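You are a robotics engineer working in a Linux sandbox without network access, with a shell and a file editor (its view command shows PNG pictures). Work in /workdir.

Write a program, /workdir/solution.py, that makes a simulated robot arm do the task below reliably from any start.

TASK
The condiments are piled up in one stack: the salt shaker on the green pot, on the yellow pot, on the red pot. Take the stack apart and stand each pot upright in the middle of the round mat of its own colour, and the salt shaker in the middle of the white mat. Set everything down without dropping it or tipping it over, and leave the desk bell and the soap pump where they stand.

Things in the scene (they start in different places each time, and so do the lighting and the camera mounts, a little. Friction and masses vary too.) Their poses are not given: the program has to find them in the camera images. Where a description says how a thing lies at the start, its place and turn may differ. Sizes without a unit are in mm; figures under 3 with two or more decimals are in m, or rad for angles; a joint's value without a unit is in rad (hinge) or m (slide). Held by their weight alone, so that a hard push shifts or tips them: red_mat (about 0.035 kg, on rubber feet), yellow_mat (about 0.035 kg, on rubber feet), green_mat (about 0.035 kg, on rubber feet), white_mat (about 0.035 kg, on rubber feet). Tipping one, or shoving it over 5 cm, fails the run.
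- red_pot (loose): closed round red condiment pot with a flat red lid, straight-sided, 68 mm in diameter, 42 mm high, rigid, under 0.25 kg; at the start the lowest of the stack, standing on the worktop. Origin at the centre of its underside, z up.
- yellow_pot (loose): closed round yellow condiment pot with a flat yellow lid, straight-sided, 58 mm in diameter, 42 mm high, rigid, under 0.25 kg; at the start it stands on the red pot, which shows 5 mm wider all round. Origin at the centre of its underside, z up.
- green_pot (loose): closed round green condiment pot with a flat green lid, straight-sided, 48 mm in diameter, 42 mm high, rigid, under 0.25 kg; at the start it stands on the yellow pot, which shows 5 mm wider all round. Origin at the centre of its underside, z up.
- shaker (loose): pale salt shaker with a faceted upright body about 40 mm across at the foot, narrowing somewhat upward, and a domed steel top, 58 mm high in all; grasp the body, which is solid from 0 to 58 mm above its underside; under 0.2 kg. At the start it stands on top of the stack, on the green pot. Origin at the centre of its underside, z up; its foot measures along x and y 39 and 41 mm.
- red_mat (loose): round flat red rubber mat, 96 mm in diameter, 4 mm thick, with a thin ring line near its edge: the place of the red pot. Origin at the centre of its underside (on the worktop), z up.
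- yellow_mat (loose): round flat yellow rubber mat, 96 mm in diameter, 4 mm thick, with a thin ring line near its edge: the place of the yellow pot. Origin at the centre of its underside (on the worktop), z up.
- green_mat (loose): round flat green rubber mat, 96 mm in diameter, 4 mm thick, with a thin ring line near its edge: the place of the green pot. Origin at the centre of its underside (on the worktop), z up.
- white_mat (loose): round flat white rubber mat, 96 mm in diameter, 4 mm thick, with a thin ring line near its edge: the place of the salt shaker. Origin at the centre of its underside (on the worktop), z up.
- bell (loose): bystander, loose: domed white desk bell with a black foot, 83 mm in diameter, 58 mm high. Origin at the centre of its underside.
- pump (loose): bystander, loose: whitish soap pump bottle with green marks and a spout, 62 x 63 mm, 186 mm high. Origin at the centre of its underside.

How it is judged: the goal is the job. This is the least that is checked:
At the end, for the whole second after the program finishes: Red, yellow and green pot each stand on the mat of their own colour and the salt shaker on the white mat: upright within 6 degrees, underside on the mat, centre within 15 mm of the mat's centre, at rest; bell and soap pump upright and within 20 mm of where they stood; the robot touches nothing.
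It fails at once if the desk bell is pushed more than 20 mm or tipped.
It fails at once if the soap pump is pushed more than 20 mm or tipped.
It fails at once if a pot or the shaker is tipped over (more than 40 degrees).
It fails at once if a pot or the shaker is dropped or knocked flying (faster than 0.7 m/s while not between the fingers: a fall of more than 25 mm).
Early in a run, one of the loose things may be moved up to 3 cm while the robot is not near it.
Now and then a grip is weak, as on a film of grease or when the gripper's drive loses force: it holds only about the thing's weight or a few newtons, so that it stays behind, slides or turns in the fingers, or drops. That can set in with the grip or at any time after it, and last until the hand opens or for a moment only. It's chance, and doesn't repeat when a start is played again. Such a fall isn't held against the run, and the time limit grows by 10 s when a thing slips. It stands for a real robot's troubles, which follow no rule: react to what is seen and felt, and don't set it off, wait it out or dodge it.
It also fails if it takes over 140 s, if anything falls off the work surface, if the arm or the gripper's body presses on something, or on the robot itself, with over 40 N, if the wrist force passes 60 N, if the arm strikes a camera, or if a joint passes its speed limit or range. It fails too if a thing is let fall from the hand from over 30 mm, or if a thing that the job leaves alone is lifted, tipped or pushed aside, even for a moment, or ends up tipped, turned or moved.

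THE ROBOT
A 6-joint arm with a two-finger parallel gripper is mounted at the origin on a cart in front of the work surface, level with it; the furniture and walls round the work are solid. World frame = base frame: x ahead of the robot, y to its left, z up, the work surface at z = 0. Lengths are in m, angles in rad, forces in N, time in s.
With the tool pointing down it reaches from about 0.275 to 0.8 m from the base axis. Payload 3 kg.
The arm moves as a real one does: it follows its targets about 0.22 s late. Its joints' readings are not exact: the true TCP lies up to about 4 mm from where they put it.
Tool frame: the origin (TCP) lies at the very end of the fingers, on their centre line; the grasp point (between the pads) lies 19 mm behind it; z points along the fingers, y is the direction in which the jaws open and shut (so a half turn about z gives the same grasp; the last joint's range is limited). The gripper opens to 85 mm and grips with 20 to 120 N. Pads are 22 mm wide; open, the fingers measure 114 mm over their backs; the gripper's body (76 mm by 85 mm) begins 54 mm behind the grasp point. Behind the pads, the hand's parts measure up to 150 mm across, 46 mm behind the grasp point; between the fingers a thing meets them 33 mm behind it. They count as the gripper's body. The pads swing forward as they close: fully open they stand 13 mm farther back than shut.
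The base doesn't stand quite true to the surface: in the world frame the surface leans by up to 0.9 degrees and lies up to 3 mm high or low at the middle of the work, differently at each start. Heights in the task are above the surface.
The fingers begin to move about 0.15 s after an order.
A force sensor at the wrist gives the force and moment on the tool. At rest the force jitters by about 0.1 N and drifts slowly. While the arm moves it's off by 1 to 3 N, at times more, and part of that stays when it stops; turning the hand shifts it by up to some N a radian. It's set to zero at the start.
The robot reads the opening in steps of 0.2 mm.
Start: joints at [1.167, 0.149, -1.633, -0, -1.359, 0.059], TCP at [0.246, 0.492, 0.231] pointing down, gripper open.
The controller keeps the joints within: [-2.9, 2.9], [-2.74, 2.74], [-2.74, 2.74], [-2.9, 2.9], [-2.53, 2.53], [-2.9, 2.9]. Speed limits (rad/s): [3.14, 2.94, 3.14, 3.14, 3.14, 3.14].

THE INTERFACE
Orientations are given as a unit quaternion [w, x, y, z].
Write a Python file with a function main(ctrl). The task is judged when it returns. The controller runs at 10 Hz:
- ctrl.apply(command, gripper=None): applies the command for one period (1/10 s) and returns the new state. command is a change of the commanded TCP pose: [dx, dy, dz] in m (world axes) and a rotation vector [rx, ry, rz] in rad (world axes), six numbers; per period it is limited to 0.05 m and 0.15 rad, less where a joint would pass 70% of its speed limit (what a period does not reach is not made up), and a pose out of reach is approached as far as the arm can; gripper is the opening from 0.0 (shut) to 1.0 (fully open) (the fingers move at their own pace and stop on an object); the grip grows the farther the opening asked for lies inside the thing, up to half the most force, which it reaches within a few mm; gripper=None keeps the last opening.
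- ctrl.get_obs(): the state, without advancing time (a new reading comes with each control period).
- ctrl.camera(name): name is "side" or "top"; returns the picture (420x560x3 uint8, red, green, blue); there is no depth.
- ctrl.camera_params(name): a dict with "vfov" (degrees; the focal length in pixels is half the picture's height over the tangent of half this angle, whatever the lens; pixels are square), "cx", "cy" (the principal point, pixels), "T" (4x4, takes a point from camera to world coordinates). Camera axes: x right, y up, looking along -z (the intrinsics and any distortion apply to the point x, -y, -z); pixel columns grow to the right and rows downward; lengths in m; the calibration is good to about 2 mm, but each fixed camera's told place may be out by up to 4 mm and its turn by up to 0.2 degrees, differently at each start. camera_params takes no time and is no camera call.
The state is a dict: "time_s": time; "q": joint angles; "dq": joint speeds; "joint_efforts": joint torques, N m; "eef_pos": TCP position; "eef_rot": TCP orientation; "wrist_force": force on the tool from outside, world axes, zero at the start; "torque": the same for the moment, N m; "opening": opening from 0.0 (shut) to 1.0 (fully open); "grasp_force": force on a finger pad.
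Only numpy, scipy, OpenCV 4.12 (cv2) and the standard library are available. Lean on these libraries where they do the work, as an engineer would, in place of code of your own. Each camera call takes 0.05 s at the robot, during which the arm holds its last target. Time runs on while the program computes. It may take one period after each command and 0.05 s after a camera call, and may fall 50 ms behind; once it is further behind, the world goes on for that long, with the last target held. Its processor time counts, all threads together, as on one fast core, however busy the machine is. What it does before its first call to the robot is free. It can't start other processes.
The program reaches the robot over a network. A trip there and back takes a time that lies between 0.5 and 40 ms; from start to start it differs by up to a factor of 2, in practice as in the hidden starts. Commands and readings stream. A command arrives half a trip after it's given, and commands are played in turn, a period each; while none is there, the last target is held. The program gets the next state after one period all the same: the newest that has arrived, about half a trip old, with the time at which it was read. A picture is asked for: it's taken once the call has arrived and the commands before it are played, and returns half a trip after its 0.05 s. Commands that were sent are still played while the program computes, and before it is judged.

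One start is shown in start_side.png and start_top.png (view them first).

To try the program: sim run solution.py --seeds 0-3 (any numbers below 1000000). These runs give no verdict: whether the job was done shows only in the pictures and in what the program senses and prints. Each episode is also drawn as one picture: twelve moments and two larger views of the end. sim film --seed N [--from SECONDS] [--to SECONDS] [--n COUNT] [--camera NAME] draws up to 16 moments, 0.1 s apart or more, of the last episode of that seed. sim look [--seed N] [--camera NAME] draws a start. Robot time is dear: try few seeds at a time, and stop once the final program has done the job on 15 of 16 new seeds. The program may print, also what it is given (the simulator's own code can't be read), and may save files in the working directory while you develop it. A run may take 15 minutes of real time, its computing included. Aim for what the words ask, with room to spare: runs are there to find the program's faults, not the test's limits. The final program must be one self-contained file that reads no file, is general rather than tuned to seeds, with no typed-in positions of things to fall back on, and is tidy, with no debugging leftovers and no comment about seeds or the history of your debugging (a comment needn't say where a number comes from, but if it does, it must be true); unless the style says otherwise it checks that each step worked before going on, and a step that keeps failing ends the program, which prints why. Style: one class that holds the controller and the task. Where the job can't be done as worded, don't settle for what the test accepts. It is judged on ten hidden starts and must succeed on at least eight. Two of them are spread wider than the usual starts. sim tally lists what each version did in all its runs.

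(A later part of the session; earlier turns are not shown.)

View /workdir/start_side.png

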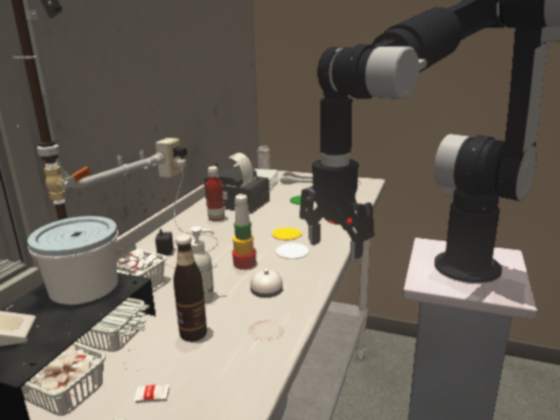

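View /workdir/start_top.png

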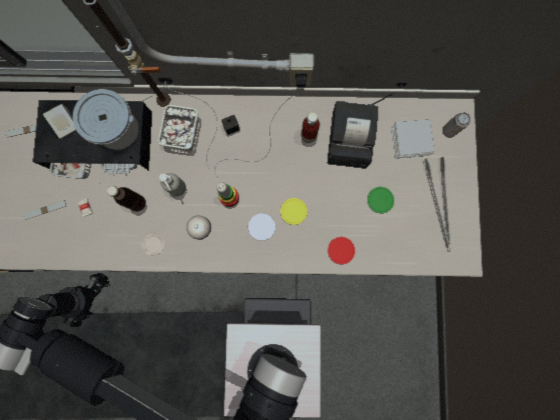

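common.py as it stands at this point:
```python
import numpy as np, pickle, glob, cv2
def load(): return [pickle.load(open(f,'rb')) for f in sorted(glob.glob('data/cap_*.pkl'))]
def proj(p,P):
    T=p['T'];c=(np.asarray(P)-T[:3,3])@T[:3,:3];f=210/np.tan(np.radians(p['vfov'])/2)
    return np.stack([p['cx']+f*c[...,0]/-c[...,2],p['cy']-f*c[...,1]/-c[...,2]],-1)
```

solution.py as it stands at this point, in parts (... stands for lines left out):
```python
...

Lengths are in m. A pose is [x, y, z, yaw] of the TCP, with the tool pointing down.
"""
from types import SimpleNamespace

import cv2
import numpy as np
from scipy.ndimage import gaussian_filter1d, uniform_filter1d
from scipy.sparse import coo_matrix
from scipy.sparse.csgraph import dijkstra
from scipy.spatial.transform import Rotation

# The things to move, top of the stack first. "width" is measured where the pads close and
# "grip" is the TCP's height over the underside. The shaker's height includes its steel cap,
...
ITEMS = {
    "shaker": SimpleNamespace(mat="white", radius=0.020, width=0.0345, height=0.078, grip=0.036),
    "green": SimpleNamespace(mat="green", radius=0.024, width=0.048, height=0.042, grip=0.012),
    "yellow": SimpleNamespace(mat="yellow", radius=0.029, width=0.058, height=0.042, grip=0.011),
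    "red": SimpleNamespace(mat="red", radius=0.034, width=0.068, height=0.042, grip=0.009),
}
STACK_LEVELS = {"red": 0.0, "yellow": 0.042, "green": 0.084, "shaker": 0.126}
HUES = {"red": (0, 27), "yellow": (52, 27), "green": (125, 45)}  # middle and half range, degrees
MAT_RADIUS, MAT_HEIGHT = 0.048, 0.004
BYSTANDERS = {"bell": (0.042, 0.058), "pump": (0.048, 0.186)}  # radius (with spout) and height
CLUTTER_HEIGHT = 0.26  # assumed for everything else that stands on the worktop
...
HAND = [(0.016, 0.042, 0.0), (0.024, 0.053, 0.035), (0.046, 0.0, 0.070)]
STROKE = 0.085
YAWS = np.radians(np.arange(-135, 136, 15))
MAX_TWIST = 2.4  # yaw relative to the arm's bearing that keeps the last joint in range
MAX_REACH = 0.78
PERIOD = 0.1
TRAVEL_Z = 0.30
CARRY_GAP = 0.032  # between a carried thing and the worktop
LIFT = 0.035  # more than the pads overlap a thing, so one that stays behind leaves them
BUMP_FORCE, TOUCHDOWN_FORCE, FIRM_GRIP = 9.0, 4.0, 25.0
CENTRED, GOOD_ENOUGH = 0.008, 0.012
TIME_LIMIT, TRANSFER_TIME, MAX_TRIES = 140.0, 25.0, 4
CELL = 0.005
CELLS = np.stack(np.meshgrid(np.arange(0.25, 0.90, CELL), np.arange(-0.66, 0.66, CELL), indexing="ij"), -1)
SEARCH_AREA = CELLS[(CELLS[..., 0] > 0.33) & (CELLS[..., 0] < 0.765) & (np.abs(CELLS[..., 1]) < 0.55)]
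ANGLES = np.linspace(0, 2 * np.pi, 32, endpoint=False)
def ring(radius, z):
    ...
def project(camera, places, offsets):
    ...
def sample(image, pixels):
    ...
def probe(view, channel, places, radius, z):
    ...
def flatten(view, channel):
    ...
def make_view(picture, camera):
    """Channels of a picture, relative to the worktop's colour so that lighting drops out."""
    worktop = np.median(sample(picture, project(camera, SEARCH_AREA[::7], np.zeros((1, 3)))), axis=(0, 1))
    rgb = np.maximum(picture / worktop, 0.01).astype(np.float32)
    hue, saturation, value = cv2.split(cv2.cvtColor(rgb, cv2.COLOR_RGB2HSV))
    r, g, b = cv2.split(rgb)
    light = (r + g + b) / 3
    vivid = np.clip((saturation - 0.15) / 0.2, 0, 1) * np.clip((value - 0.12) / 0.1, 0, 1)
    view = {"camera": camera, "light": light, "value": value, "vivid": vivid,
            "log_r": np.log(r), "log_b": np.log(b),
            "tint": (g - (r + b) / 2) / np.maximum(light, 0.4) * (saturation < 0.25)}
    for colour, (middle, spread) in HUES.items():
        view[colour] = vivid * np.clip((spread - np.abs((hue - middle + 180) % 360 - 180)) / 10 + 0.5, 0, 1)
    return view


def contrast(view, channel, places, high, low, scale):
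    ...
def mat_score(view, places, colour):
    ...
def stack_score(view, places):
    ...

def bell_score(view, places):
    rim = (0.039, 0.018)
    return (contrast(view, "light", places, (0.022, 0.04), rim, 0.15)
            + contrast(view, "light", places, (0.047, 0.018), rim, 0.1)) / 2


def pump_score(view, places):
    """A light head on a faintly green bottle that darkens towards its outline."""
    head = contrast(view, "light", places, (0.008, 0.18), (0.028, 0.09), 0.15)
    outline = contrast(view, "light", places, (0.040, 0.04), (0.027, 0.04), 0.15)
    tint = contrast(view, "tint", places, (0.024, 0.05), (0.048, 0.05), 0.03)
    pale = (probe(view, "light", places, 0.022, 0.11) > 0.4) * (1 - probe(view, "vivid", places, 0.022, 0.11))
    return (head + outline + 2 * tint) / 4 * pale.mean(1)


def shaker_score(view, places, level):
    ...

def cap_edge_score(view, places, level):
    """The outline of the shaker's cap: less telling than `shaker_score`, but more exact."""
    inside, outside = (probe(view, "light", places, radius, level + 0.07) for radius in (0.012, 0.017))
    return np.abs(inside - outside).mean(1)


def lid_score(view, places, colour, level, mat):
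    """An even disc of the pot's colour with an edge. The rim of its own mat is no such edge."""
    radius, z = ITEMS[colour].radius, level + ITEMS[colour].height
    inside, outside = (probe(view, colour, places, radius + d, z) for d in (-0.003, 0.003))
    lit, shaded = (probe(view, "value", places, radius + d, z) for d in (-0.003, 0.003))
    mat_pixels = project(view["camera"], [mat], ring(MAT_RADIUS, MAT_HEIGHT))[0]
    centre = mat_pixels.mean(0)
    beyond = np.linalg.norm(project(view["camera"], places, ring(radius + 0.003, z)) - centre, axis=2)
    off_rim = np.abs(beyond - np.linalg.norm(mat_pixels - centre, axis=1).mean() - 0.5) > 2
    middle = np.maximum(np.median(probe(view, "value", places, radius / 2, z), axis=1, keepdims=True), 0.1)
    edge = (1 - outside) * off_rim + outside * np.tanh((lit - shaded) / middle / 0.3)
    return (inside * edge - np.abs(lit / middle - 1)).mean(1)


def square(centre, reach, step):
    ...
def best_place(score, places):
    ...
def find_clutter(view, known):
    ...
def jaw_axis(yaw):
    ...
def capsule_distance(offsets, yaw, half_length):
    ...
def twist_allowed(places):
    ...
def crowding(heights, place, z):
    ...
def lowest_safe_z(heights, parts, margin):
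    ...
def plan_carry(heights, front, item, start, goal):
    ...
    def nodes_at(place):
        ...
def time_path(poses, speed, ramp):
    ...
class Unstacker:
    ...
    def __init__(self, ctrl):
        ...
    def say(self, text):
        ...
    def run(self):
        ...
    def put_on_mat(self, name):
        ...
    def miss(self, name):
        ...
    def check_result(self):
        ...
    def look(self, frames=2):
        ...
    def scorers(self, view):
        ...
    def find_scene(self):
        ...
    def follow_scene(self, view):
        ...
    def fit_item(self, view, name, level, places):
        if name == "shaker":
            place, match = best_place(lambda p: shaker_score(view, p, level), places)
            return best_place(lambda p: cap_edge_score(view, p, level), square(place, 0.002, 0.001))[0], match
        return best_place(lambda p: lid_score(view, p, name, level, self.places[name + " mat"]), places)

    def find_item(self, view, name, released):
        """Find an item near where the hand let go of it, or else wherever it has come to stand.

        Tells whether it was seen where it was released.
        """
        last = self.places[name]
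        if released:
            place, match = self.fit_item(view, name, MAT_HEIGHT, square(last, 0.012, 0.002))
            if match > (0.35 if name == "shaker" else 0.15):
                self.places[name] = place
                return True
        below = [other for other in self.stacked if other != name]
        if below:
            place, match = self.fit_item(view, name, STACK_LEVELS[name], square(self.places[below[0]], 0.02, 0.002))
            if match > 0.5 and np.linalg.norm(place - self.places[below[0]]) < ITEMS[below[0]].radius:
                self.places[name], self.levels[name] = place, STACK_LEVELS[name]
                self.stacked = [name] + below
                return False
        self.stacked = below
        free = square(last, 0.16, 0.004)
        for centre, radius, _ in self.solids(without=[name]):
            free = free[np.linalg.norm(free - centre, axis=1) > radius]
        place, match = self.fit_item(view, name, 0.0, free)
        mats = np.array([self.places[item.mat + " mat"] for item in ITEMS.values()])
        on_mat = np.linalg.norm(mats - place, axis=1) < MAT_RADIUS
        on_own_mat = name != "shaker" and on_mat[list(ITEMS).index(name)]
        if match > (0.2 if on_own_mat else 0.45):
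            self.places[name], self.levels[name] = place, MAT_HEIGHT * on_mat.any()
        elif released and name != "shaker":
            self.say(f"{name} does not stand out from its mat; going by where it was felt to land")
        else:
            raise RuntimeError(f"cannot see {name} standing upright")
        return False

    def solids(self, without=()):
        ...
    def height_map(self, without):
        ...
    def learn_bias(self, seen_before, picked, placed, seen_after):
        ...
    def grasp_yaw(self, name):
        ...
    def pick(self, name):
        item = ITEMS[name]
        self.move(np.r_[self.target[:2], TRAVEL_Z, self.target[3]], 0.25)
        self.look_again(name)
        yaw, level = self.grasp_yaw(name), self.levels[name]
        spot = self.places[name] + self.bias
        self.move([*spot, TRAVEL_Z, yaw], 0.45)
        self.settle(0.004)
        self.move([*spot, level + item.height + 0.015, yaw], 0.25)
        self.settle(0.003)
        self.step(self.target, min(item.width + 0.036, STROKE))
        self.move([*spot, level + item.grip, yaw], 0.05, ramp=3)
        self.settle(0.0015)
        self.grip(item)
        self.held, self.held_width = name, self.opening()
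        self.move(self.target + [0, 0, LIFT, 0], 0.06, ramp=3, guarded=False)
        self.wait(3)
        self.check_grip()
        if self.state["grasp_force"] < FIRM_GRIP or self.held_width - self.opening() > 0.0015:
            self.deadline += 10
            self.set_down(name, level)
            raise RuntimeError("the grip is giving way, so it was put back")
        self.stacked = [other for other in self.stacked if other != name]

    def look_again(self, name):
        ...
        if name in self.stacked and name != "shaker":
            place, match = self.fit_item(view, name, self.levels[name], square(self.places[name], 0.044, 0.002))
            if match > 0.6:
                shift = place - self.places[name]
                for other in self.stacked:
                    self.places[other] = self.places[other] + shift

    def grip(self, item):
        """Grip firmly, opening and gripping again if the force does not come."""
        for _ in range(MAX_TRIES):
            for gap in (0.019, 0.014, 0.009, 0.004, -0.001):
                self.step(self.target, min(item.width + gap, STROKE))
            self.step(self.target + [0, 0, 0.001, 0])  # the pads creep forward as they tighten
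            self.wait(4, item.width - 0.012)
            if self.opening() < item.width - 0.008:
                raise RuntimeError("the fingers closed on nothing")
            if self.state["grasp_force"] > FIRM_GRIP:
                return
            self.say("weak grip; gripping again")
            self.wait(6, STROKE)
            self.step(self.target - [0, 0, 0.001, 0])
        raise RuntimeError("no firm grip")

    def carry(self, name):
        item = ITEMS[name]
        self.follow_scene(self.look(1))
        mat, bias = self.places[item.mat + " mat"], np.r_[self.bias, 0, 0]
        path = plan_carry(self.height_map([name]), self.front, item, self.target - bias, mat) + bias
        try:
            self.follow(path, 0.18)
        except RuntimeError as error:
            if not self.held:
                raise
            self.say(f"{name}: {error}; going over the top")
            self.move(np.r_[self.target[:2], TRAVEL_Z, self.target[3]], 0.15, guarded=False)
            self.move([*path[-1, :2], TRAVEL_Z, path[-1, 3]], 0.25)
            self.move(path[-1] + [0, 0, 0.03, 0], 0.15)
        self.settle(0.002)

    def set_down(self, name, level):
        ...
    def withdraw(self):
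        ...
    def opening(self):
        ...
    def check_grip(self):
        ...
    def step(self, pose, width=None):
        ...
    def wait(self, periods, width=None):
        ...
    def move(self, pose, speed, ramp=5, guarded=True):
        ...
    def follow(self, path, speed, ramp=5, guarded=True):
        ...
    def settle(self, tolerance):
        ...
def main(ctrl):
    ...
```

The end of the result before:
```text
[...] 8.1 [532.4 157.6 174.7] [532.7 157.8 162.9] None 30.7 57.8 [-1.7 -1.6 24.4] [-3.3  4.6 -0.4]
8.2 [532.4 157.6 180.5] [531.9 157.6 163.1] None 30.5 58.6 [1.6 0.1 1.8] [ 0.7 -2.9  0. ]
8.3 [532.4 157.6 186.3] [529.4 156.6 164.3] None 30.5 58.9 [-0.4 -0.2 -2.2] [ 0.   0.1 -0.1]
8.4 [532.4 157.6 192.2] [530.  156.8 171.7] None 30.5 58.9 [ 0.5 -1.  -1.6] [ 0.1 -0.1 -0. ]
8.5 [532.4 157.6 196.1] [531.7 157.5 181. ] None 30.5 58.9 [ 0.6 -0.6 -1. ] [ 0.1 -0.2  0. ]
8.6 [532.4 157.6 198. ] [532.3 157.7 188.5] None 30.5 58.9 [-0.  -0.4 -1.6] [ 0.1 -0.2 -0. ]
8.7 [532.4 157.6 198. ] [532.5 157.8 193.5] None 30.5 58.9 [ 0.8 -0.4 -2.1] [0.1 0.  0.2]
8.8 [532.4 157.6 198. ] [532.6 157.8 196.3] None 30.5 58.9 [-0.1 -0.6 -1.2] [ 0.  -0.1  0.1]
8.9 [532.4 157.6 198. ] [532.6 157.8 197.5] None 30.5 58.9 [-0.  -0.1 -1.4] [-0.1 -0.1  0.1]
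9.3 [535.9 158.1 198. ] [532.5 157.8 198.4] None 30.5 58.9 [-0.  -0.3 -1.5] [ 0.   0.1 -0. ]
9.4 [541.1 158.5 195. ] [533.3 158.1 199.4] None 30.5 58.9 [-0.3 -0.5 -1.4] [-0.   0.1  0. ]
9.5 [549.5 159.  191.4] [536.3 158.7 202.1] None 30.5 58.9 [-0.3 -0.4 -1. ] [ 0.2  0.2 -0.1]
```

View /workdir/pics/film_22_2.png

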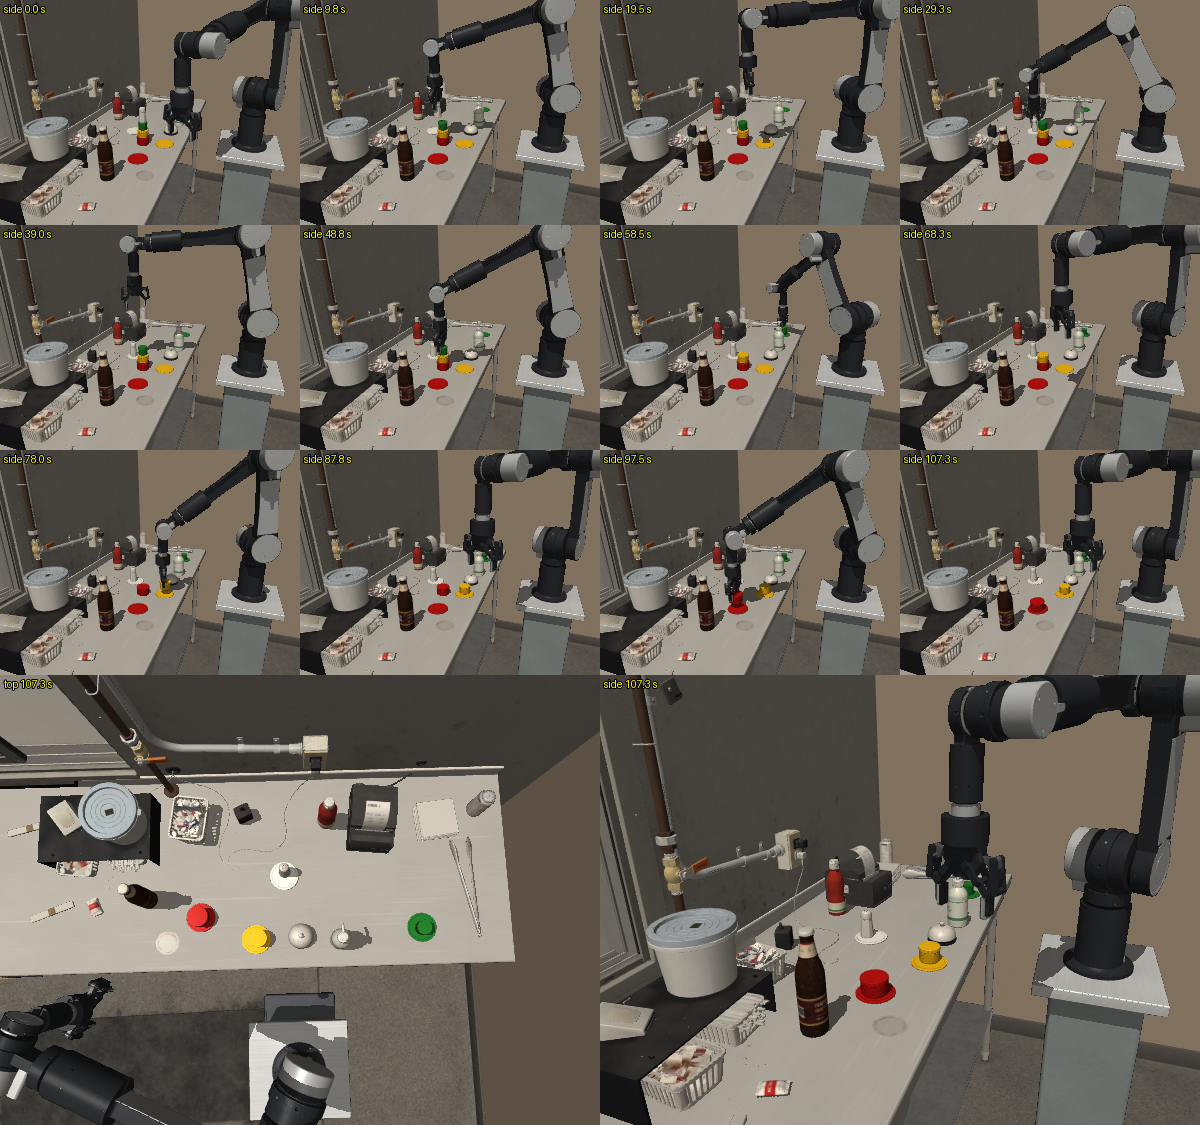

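```bash
cd /workdir; cat > t9.py <<'E'
from common import *;import sys,solution as S
rows=[]
for k in sys.argv[1:]:
    d=pickle.load(open(glob.glob('data/run_*%s.pkl'%k)[0],'rb'));cam=d['cam'];R=d['rec'];row=[]
    def crop(i,xy,rings):
        u,v=proj(cam,[*xy,.04]).astype(int)
        im=cv2.resize(R[i]['pic'][v-22:v+22,u-22:u+22].astype(np.uint8),None,fx=6,fy=6,interpolation=cv2.INTER_CUBIC)
        for c,r,z in rings:
            for q in (proj(cam,S.ring(r,z)+[*c,0])-[u-22,v-22]+.5)*6: cv2.circle(im,tuple(q.round().astype(int).tolist()),1,(0,255,255),-1)
        return im
    p=R[1]['places'];row.append(crop(0,p['stack'],[(p['stack'],.034,0),(p['stack'],.0145,.196)]))
    row.append(crop(0,p['pump'],[(p['pump'],.031,0),(p['pump'],.012,.183)]))
    for i,a in d['ev']:
        pl=R[min(i+1,len(R)-1)]['places'];n=min(S.ITEMS,key=lambda n:np.linalg.norm(pl[S.ITEMS[n].mat+' mat']-a[3]));it=S.ITEMS[n]
        row.append(crop(i,a[3],[(pl[it.mat+' mat'],.048,.004),(a[3],.0145,.074) if n=='shaker' else (a[3],it.radius,.046)]))
    rows.append(np.hstack((row+[row[0]*0]*7)[:7]))
cv2.imwrite('m0.png',np.vstack(rows)[...,::-1])
E
python3 t9.py 391937 355319 353452 388653
```

View /workdir/m0.png

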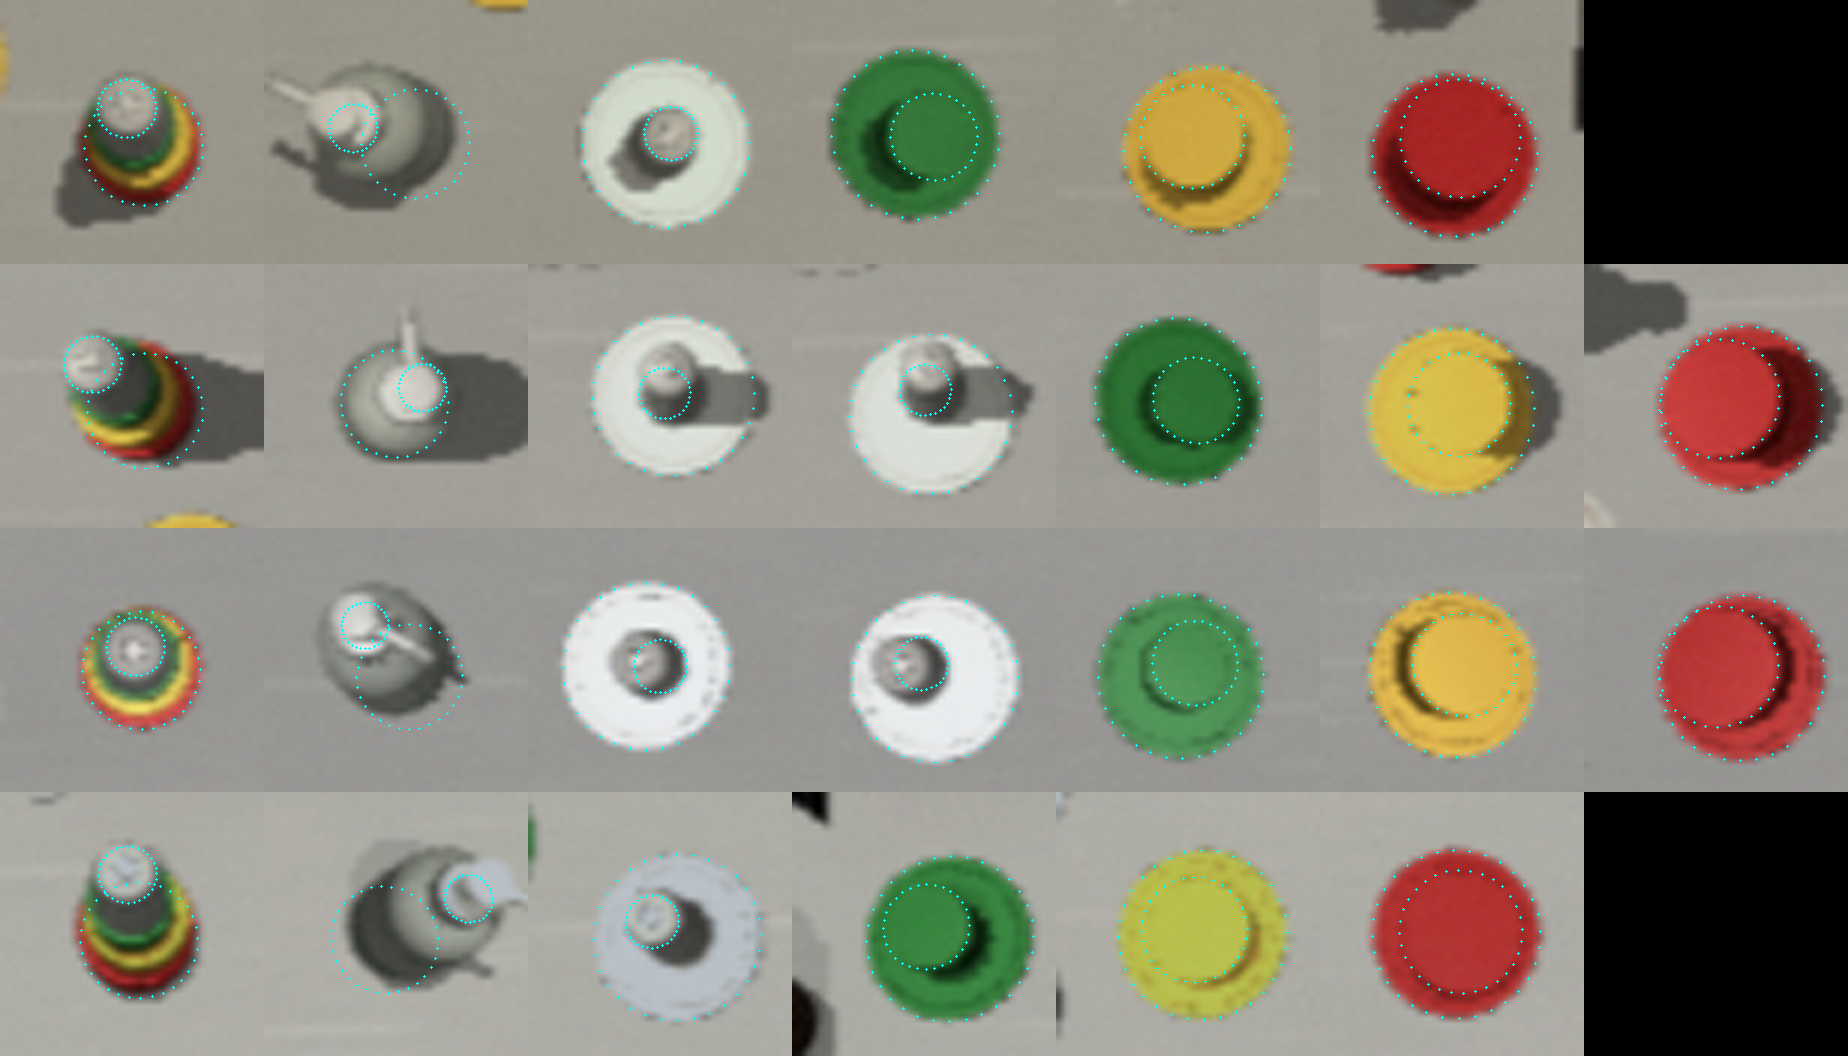

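```bash
cd /workdir; cat > ed.py <<'E'
s=open('solution.py').read()
def rep(a,b):
    global s
    assert s.count(a)==1,a
    s=s.replace(a,b)
def cut(a,b,new):
    global s
    i=s.index(a);j=s.index(b,i);s=s[:i]+new+s[j:]
def save(): open('solution.py','w').write(s)
E
python3 - <<'E'
exec(open('ed.py').read())
cut("def pump_score","def lid_score",'''def outline(view, channel, places, foot, top, scale):
    """How surely an upright thing between the rings `foot` and `top` is darker than its surroundings.

    Also gives, for each direction, the share by which the foot and not the top forms the outline.
    """
    eye = view["camera"]["T"][:3, 3]
    lean = (places - eye[:2]) * (top[1] - foot[1]) / (eye[2] - top[1])
    foot_shows = np.clip((foot[0] - top[0] - lean @ ring(1, 0)[:, :2].T) / 0.004, 0, 1)
    at_foot, at_top = (np.tanh((probe(view, channel, places, radius + 0.004, z)
                                - probe(view, channel, places, radius - 0.002, z)) / scale) for radius, z in (foot, top))
    return (foot_shows * at_foot + (1 - foot_shows) * at_top).mean(1), foot_shows


def pump_score(view, places):
    """A light head on a faintly green bottle that darkens towards its outline."""
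    head = contrast(view, "light", places, (0.008, 0.18), (0.022, 0.17), 0.2)
    edge, _ = outline(view, "light", places, (0.030, 0.005), (0.030, 0.105), 0.15)
    tint = contrast(view, "tint", places, (0.024, 0.08), (0.048, 0.06), 0.03)
    pale = (probe(view, "light", places, 0.022, 0.11) > 0.4) * (1 - probe(view, "vivid", places, 0.022, 0.11))
    return (head + 2 * edge + tint) / 4 * pale.mean(1)


def shaker_score(view, places, level):
    """A light cap on a dark body, against a backdrop that is lighter or coloured."""
    cap_z = level + 0.07
    edge, body_shows = outline(view, "backdrop", places, (0.020, level), (0.0145, cap_z), 0.3)
    cap, body = (probe(view, "light", places, radius, cap_z) for radius in (0.010, 0.0165))
    plain = 1 - probe(view, "vivid", places, 0.010, cap_z).mean(1)
    return (edge + (np.tanh((cap - body) / 0.3) * body_shows).sum(1) / body_shows.sum(1)) / 2 * plain


''')
cut("            place, match = best_place(lambda p: shaker_score","        return best_place(lambda p: lid","            return best_place(lambda p: shaker_score(view, p, level), places)\n")
rep('''"value": value, "vivid": vivid,''','''"value": value, "vivid": vivid, "backdrop": light + vivid,''')
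save()
E
cat > t10.py <<'E'
from common import *;import sys,solution as S
def crop(pic,cam,xy,rings,txt):
    u,v=proj(cam,[*xy,.06]).astype(int)
    im=cv2.resize(pic[v-18:v+18,u-18:u+18].astype(np.uint8),None,fx=6,fy=6,interpolation=cv2.INTER_CUBIC)
    for r,z in rings:
        for q in (proj(cam,S.ring(r,z)+[*xy,0])-[u-18,v-18]+.5)*6: cv2.circle(im,tuple(q.round().astype(int).tolist()),1,(0,255,255),-1)
    cv2.putText(im,txt,(3,14),0,.5,(0,0,255),1);return im
exec(open('off.py').read().split('out=[]')[0])
A=[];B=[];Cc=[]
for d in load():
    u=S.Unstacker(C(d));u.find_scene();v=u.look();pic=d['top'][0]
    p=S.SEARCH_AREA;ok=np.ones(len(p),bool)
    for n in u.match: ok&=np.linalg.norm(p-u.places[n],axis=1)>.065
    A.append(crop(pic,u.camera,u.places['pump'],[(.031,0),(.012,.183)],'%.2f / %.2f'%(u.match['pump'],S.pump_score(v,p[ok]).max())))
    c,m=u.fit_item(v,'shaker',.126,S.square(u.places['stack'],.02,.002))
    ok=np.linalg.norm(p-u.places['stack'],axis=1)>.05
    for n in('pump','bell'): ok&=np.linalg.norm(p-u.places[n],axis=1)>.048
    B.append(crop(pic,u.camera,c,[(.02,.126),(.0145,.196)],'%.2f %s fp %.2f'%(m,(c-u.places['stack'])*1e3,S.shaker_score(v,p[ok],0).max())))
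for f in sorted(glob.glob('data/run_*')):
    d=pickle.load(open(f,'rb'))
    for i,a in d['ev']:
        if a[2][2]>.03:
            pic=d['rec'][i]['pic'].astype(np.float32);v=S.make_view(pic,d['cam'])
            c,m=S.best_place(lambda p:S.shaker_score(v,p,.004),S.square(a[2][:2],.03,.002))
            Cc.append(crop(pic,d['cam'],c,[(.02,.004),(.0145,.074)],'%.2f %s'%(m,(c-a[2][:2])*1e3)))
T=A+B+Cc;T+=[T[0]*0]*(-len(T)%8)
cv2.imwrite('m0.png',np.vstack([np.hstack(T[i:i+8]) for i in range(0,len(T),8)])[...,::-1])
E
python3 t10.py
```

View /workdir/m0.png

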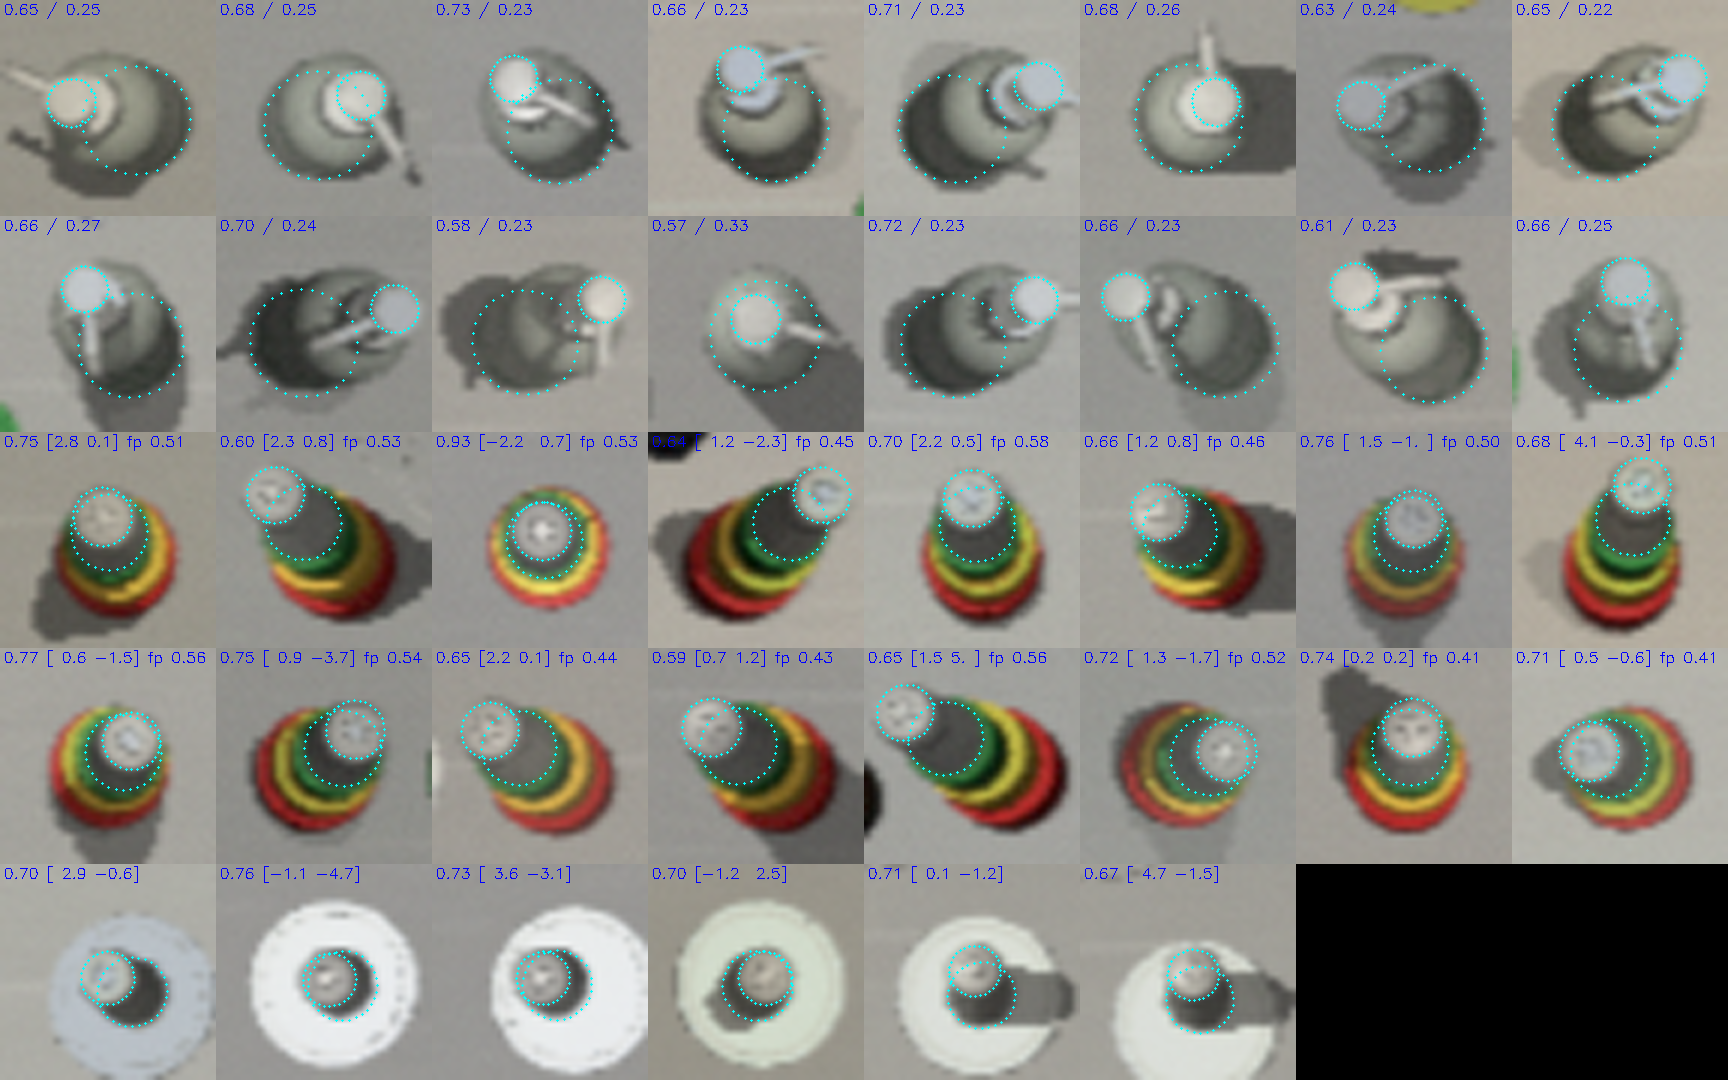

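```bash
cd /workdir; python3 - <<'E'
exec(open('ed.py').read())
rep("cap_z = level + 0.07\n","cap_z = level + 0.072\n")
cut("    def grip(","    def carry(",'''    def grip(self, item):
        """Grip firmly, opening and gripping again if the force does not come.

        The pads swing forward as they tighten, so the item is first raised with a light grip.
        """
        foot = self.target
        for _ in range(MAX_TRIES):
            for gap in np.r_[0.019:0.003:-0.005, 0.0005:-0.006:-0.0007]:
                if self.step(foot, min(item.width + gap, STROKE))["grasp_force"] > 1 and gap < 0.002:
                    break
            for _ in range(7):
                if self.step(foot + [0, 0, 0.004, 0])["eef_pos"][2] > foot[2] + 0.0015:
                    break
            self.wait(3, item.width - 0.012)
            if self.opening() < item.width - 0.008:
                raise RuntimeError("the fingers closed on nothing")
            if self.state["grasp_force"] > FIRM_GRIP:
                return
            self.say("weak grip; gripping again")
            self.move(foot + [0, 0, 0.001, 0], 0.01, ramp=1, guarded=False)
            self.wait(6, STROKE)
        raise RuntimeError("no firm grip")

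''')
rep("self.move(self.target + [0, 0, LIFT, 0], 0.06,","self.move([*spot, level + item.grip + LIFT, yaw], 0.06,")
rep("self.follow(path, 0.18)","self.follow(path, 0.16, ramp=3)")
rep('''(0.35 if name == "shaker" else 0.15)''','''(0.45 if name == "shaker" else 0.15)''')
rep('''        free = square(last, 0.16, 0.004)
        for centre, radius, _ in self.solids(without=[name]):
            free = free[np.linalg.norm(free - centre, axis=1) > radius]
''','''        room = distance_transform_edt(self.height_map([name]) == 0) * CELL
        free = CELLS[(room > ITEMS[name].radius / 2) & (np.linalg.norm(CELLS - last, axis=-1) < 0.16)]
''')
rep("import gaussian_filter1d,","import distance_transform_edt, gaussian_filter1d,")
save()
E
cat > t11.py <<'E'
from common import *;import solution as S
from scipy.ndimage import distance_transform_edt
exec(open('off.py').read().split('out=[]')[0])
S.BYSTANDERS
for k,d in enumerate(load()):
    u=S.Unstacker(C(d));u.find_scene();v=u.look();r=[]
    room=distance_transform_edt(u.height_map([])==0)*S.CELL;free=S.CELLS[(room>.01)&(S.CELLS[...,0]>.3)&(S.CELLS[...,0]<.8)&(abs(S.CELLS[...,1])<.58)]
    fp=[u.fit_item(v,n,0,free) for n in S.ITEMS]
    for n,it in S.ITEMS.items():
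        yaw=u.grasp_yaw(n);mat=u.places[it.mat+' mat'];H=u.height_map([n]);st=np.r_[u.places[n],u.levels[n]+it.grip+S.LIFT,yaw]
        cp=S.crowding(u.height_map(u.stacked),st[:2],u.levels[n]+it.grip)[np.argmin(abs(S.YAWS-yaw))]
        path=S.plan_carry(H,u.front,it,st,mat);T=S.time_path(np.vstack([st,path]),.16,3);x=st.copy();m=1
        for p in np.vstack([T,[T[-1]]*5]):
            x+=(p-x)*.5
            for rad,hl,un in S.HAND+[(it.radius,0,-it.grip)]:
                o=H>0;dh=S.capsule_distance(S.CELLS[o]-x[:2],x[3],hl)-rad;dv=x[2]+un-H[o]
                m=min(m,np.maximum(dh,dv).min())
        ce=S.crowding(H,mat,it.grip+.004)[np.argmin(abs(S.YAWS-path[-1,3]))]
        r.append('%s: pick %.0f path %.0f place %.0f zmax %.0f t %.1f|'%(n[0],40-cp*1e3,m*1e3,40-ce*1e3,(path[:,2].max()-st[2])*1e3,len(T)/10))
        u.stacked.remove(n);u.places[n]=mat;u.levels[n]=.004
    print(k,*r,'fp',np.round(fp[0][0]*100),['%.2f'%f[1] for f in fp])
for f in sorted(glob.glob('data/run_*')):
    d=pickle.load(open(f,'rb'));R=d['rec']
    for i,a in d['ev']:
        pl=R[min(i+1,len(R)-1)]['places'];n=min(S.ITEMS,key=lambda n:np.linalg.norm(pl[S.ITEMS[n].mat+' mat']-a[3]))
        if n!='shaker':
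            v=S.make_view(R[i]['pic'].astype(np.float32),d['cam']);P=S.square(a[3],.02,.001);sc=S.lid_score(v,P,n,.004,pl[n+' mat'])
            print(n,'%.2f/%.2f'%(sc.max(),sc[np.linalg.norm(P-a[3],axis=1)>.006].max()),end='  ')
    print()
E
python3 t11.py
```

```text
0 s: pick 40 path 12 place 40 zmax 0 t 2.1| g: pick 40 path 10 place 40 zmax 0 t 3.4| y: pick 40 path 13 place 36 zmax 0 t 3.6| r: pick 40 path 32 place 40 zmax 0 t 3.9| fp [75. 31.] ['0.52', '0.07', '0.12', '0.12']
1 s: pick 40 path 8 place 40 zmax 0 t 2.5| g: pick 40 path 11 place 40 zmax 0 t 2.2| y: pick 40 path 10 place 40 zmax 0 t 3.6| r: pick 40 path 11 place 39 zmax 41 t 5.5| fp [77. 30.] ['0.66', '0.05', '0.15', '0.11']
2 s: pick 40 path 8 place 40 zmax 0 t 2.9| g: pick 40 path 7 place 40 zmax 0 t 2.0| y: pick 40 path 16 place 40 zmax 0 t 3.1| r: pick 40 path 11 place 40 zmax 0 t 8.1| fp [75. 30.] ['0.52', '0.10', '0.09', '0.22']
3 s: pick 32 path 9 place 21 zmax 0 t 4.6| g: pick 32 path 13 place 20 zmax 0 t 5.1| y: pick 32 path 12 place 40 zmax 0 t 8.2| r: pick 32 path 14 place 40 zmax 0 t 5.8| fp [ 65. -38.] ['0.69', '0.06', '0.10', '0.06']
4 s: pick 40 path 6 place 40 zmax 0 t 3.0| g: pick 40 path 13 place 40 zmax 0 t 6.5| y: pick 40 path 13 place 40 zmax 0 t 3.5| r: pick 40 path 78 place 40 zmax 0 t 1.5| fp [75. 30.] ['0.58', '0.11', '0.11', '0.09']
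5 s: pick 40 path 13 place 40 zmax 0 t 2.1| g: pick 40 path 9 place 40 zmax 0 t 6.7| y: pick 40 path 16 place 37 zmax 0 t 2.3| r: pick 40 path 49 place 40 zmax 0 t 1.3| fp [76. 30.] ['0.50', '0.06', '0.14', '0.14']
6 s: pick 40 path 7 place 40 zmax 0 t 3.7| g: pick 40 path 7 place 40 zmax 0 t 1.8| y: pick 40 path 12 place 16 zmax 0 t 2.9| r: pick 40 path 46 place 40 zmax 0 t 3.1| fp [75. 30.] ['0.51', '0.06', '0.11', '0.08']
7 s: pick 40 path 10 place 40 zmax 0 t 3.9| g: pick 40 path 8 place 40 zmax 0 t 3.7| y: pick 40 path 14 place 40 zmax 0 t 2.4| r: pick 40 path 34 place 34 zmax 0 t 5.2| fp [76. 30.] ['0.50', '0.05', '0.09', '0.06']
8 s: pick 40 path 6 place 40 zmax 0 t 3.5| g: pick 40 path 10 place 33 zmax 0 t 4.8| y: pick 40 path 12 place 40 zmax 0 t 4.8| r: pick 40 path 37 place 40 zmax 0 t 1.3| fp [76. 30.] ['0.63', '0.11', '0.13', '0.09']
9 s: pick 40 path 9 place 40 zmax 0 t 2.1| g: pick 40 path 13 place 38 zmax 0 t 4.9| y: pick 40 path 15 place 40 zmax 0 t 4.2| r: pick 40 path 23 place 40 zmax 0 t 5.1| fp [76. 30.] ['0.56', '0.10', '0.11', '0.13']
10 s: pick 40 path 9 place 40 zmax 0 t 3.7| g: pick 40 path 10 place 40 zmax 0 t 4.2| y: pick 40 path 12 place 40 zmax 0 t 3.8| r: pick 40 path 30 place 40 zmax 0 t 2.4| fp [75. 31.] ['0.45', '0.05', '0.12', '0.09']
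11 s: pick 40 path 6 place 40 zmax 0 t 5.2| g: pick 40 path 13 place 40 zmax 0 t 3.6| y: pick 40 path 11 place 40 zmax 0 t 3.2| r: pick 34 path 30 place 40 zmax 0 t 3.6| fp [74. 30.] ['0.45', '0.07', '0.15', '0.11']
12 s: pick 36 path 15 place 40 zmax 0 t 2.5| g: pick 36 path 11 place 40 zmax 0 t 2.2| y: pick 36 path 10 place 40 zmax 0 t 5.5| r: pick 36 path 26 place 40 zmax 0 t 8.3| fp [60. 43.] ['0.65', '0.07', '0.12', '0.09']
13 s: pick 40 path 16 place 40 zmax 0 t 2.0| g: pick 40 path 8 place 40 zmax 0 t 2.4| y: pick 40 path 9 place 40 zmax 0 t 4.9| r: pick 40 path 30 place 40 zmax 0 t 4.0| fp [76. 30.] ['0.53', '0.05', '0.12', '0.10']
14 s: pick 40 path 13 place 40 zmax 0 t 3.7| g: pick 40 path 8 place 26 zmax 0 t 5.1| y: pick 40 path 10 place 40 zmax 0 t 2.4| r: pick 40 path 34 place 40 zmax 0 t 1.9| fp [75. 31.] ['0.43', '0.06', '0.11', '0.11']
15 s: pick 40 path 13 place 40 zmax 0 t 2.1| g: pick 40 path 11 place 14 zmax 0 t 4.6| y: pick 40 path 12 place 40 zmax 0 t 1.6| r: pick 40 path 11 place 40 zmax 41 t 4.4| fp [77. 39.] ['0.42', '0.06', '0.09', '0.08']
green 0.36/0.12  yellow 0.21/0.10  red 0.16/0.07  
green 0.16/0.09  yellow 0.36/0.18  red 0.34/0.12  
green 0.29/0.15  yellow 0.35/0.20  red 0.34/0.16  
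green 0.44/0.20  yellow 0.24/0.16  red 0.37/0.16
```

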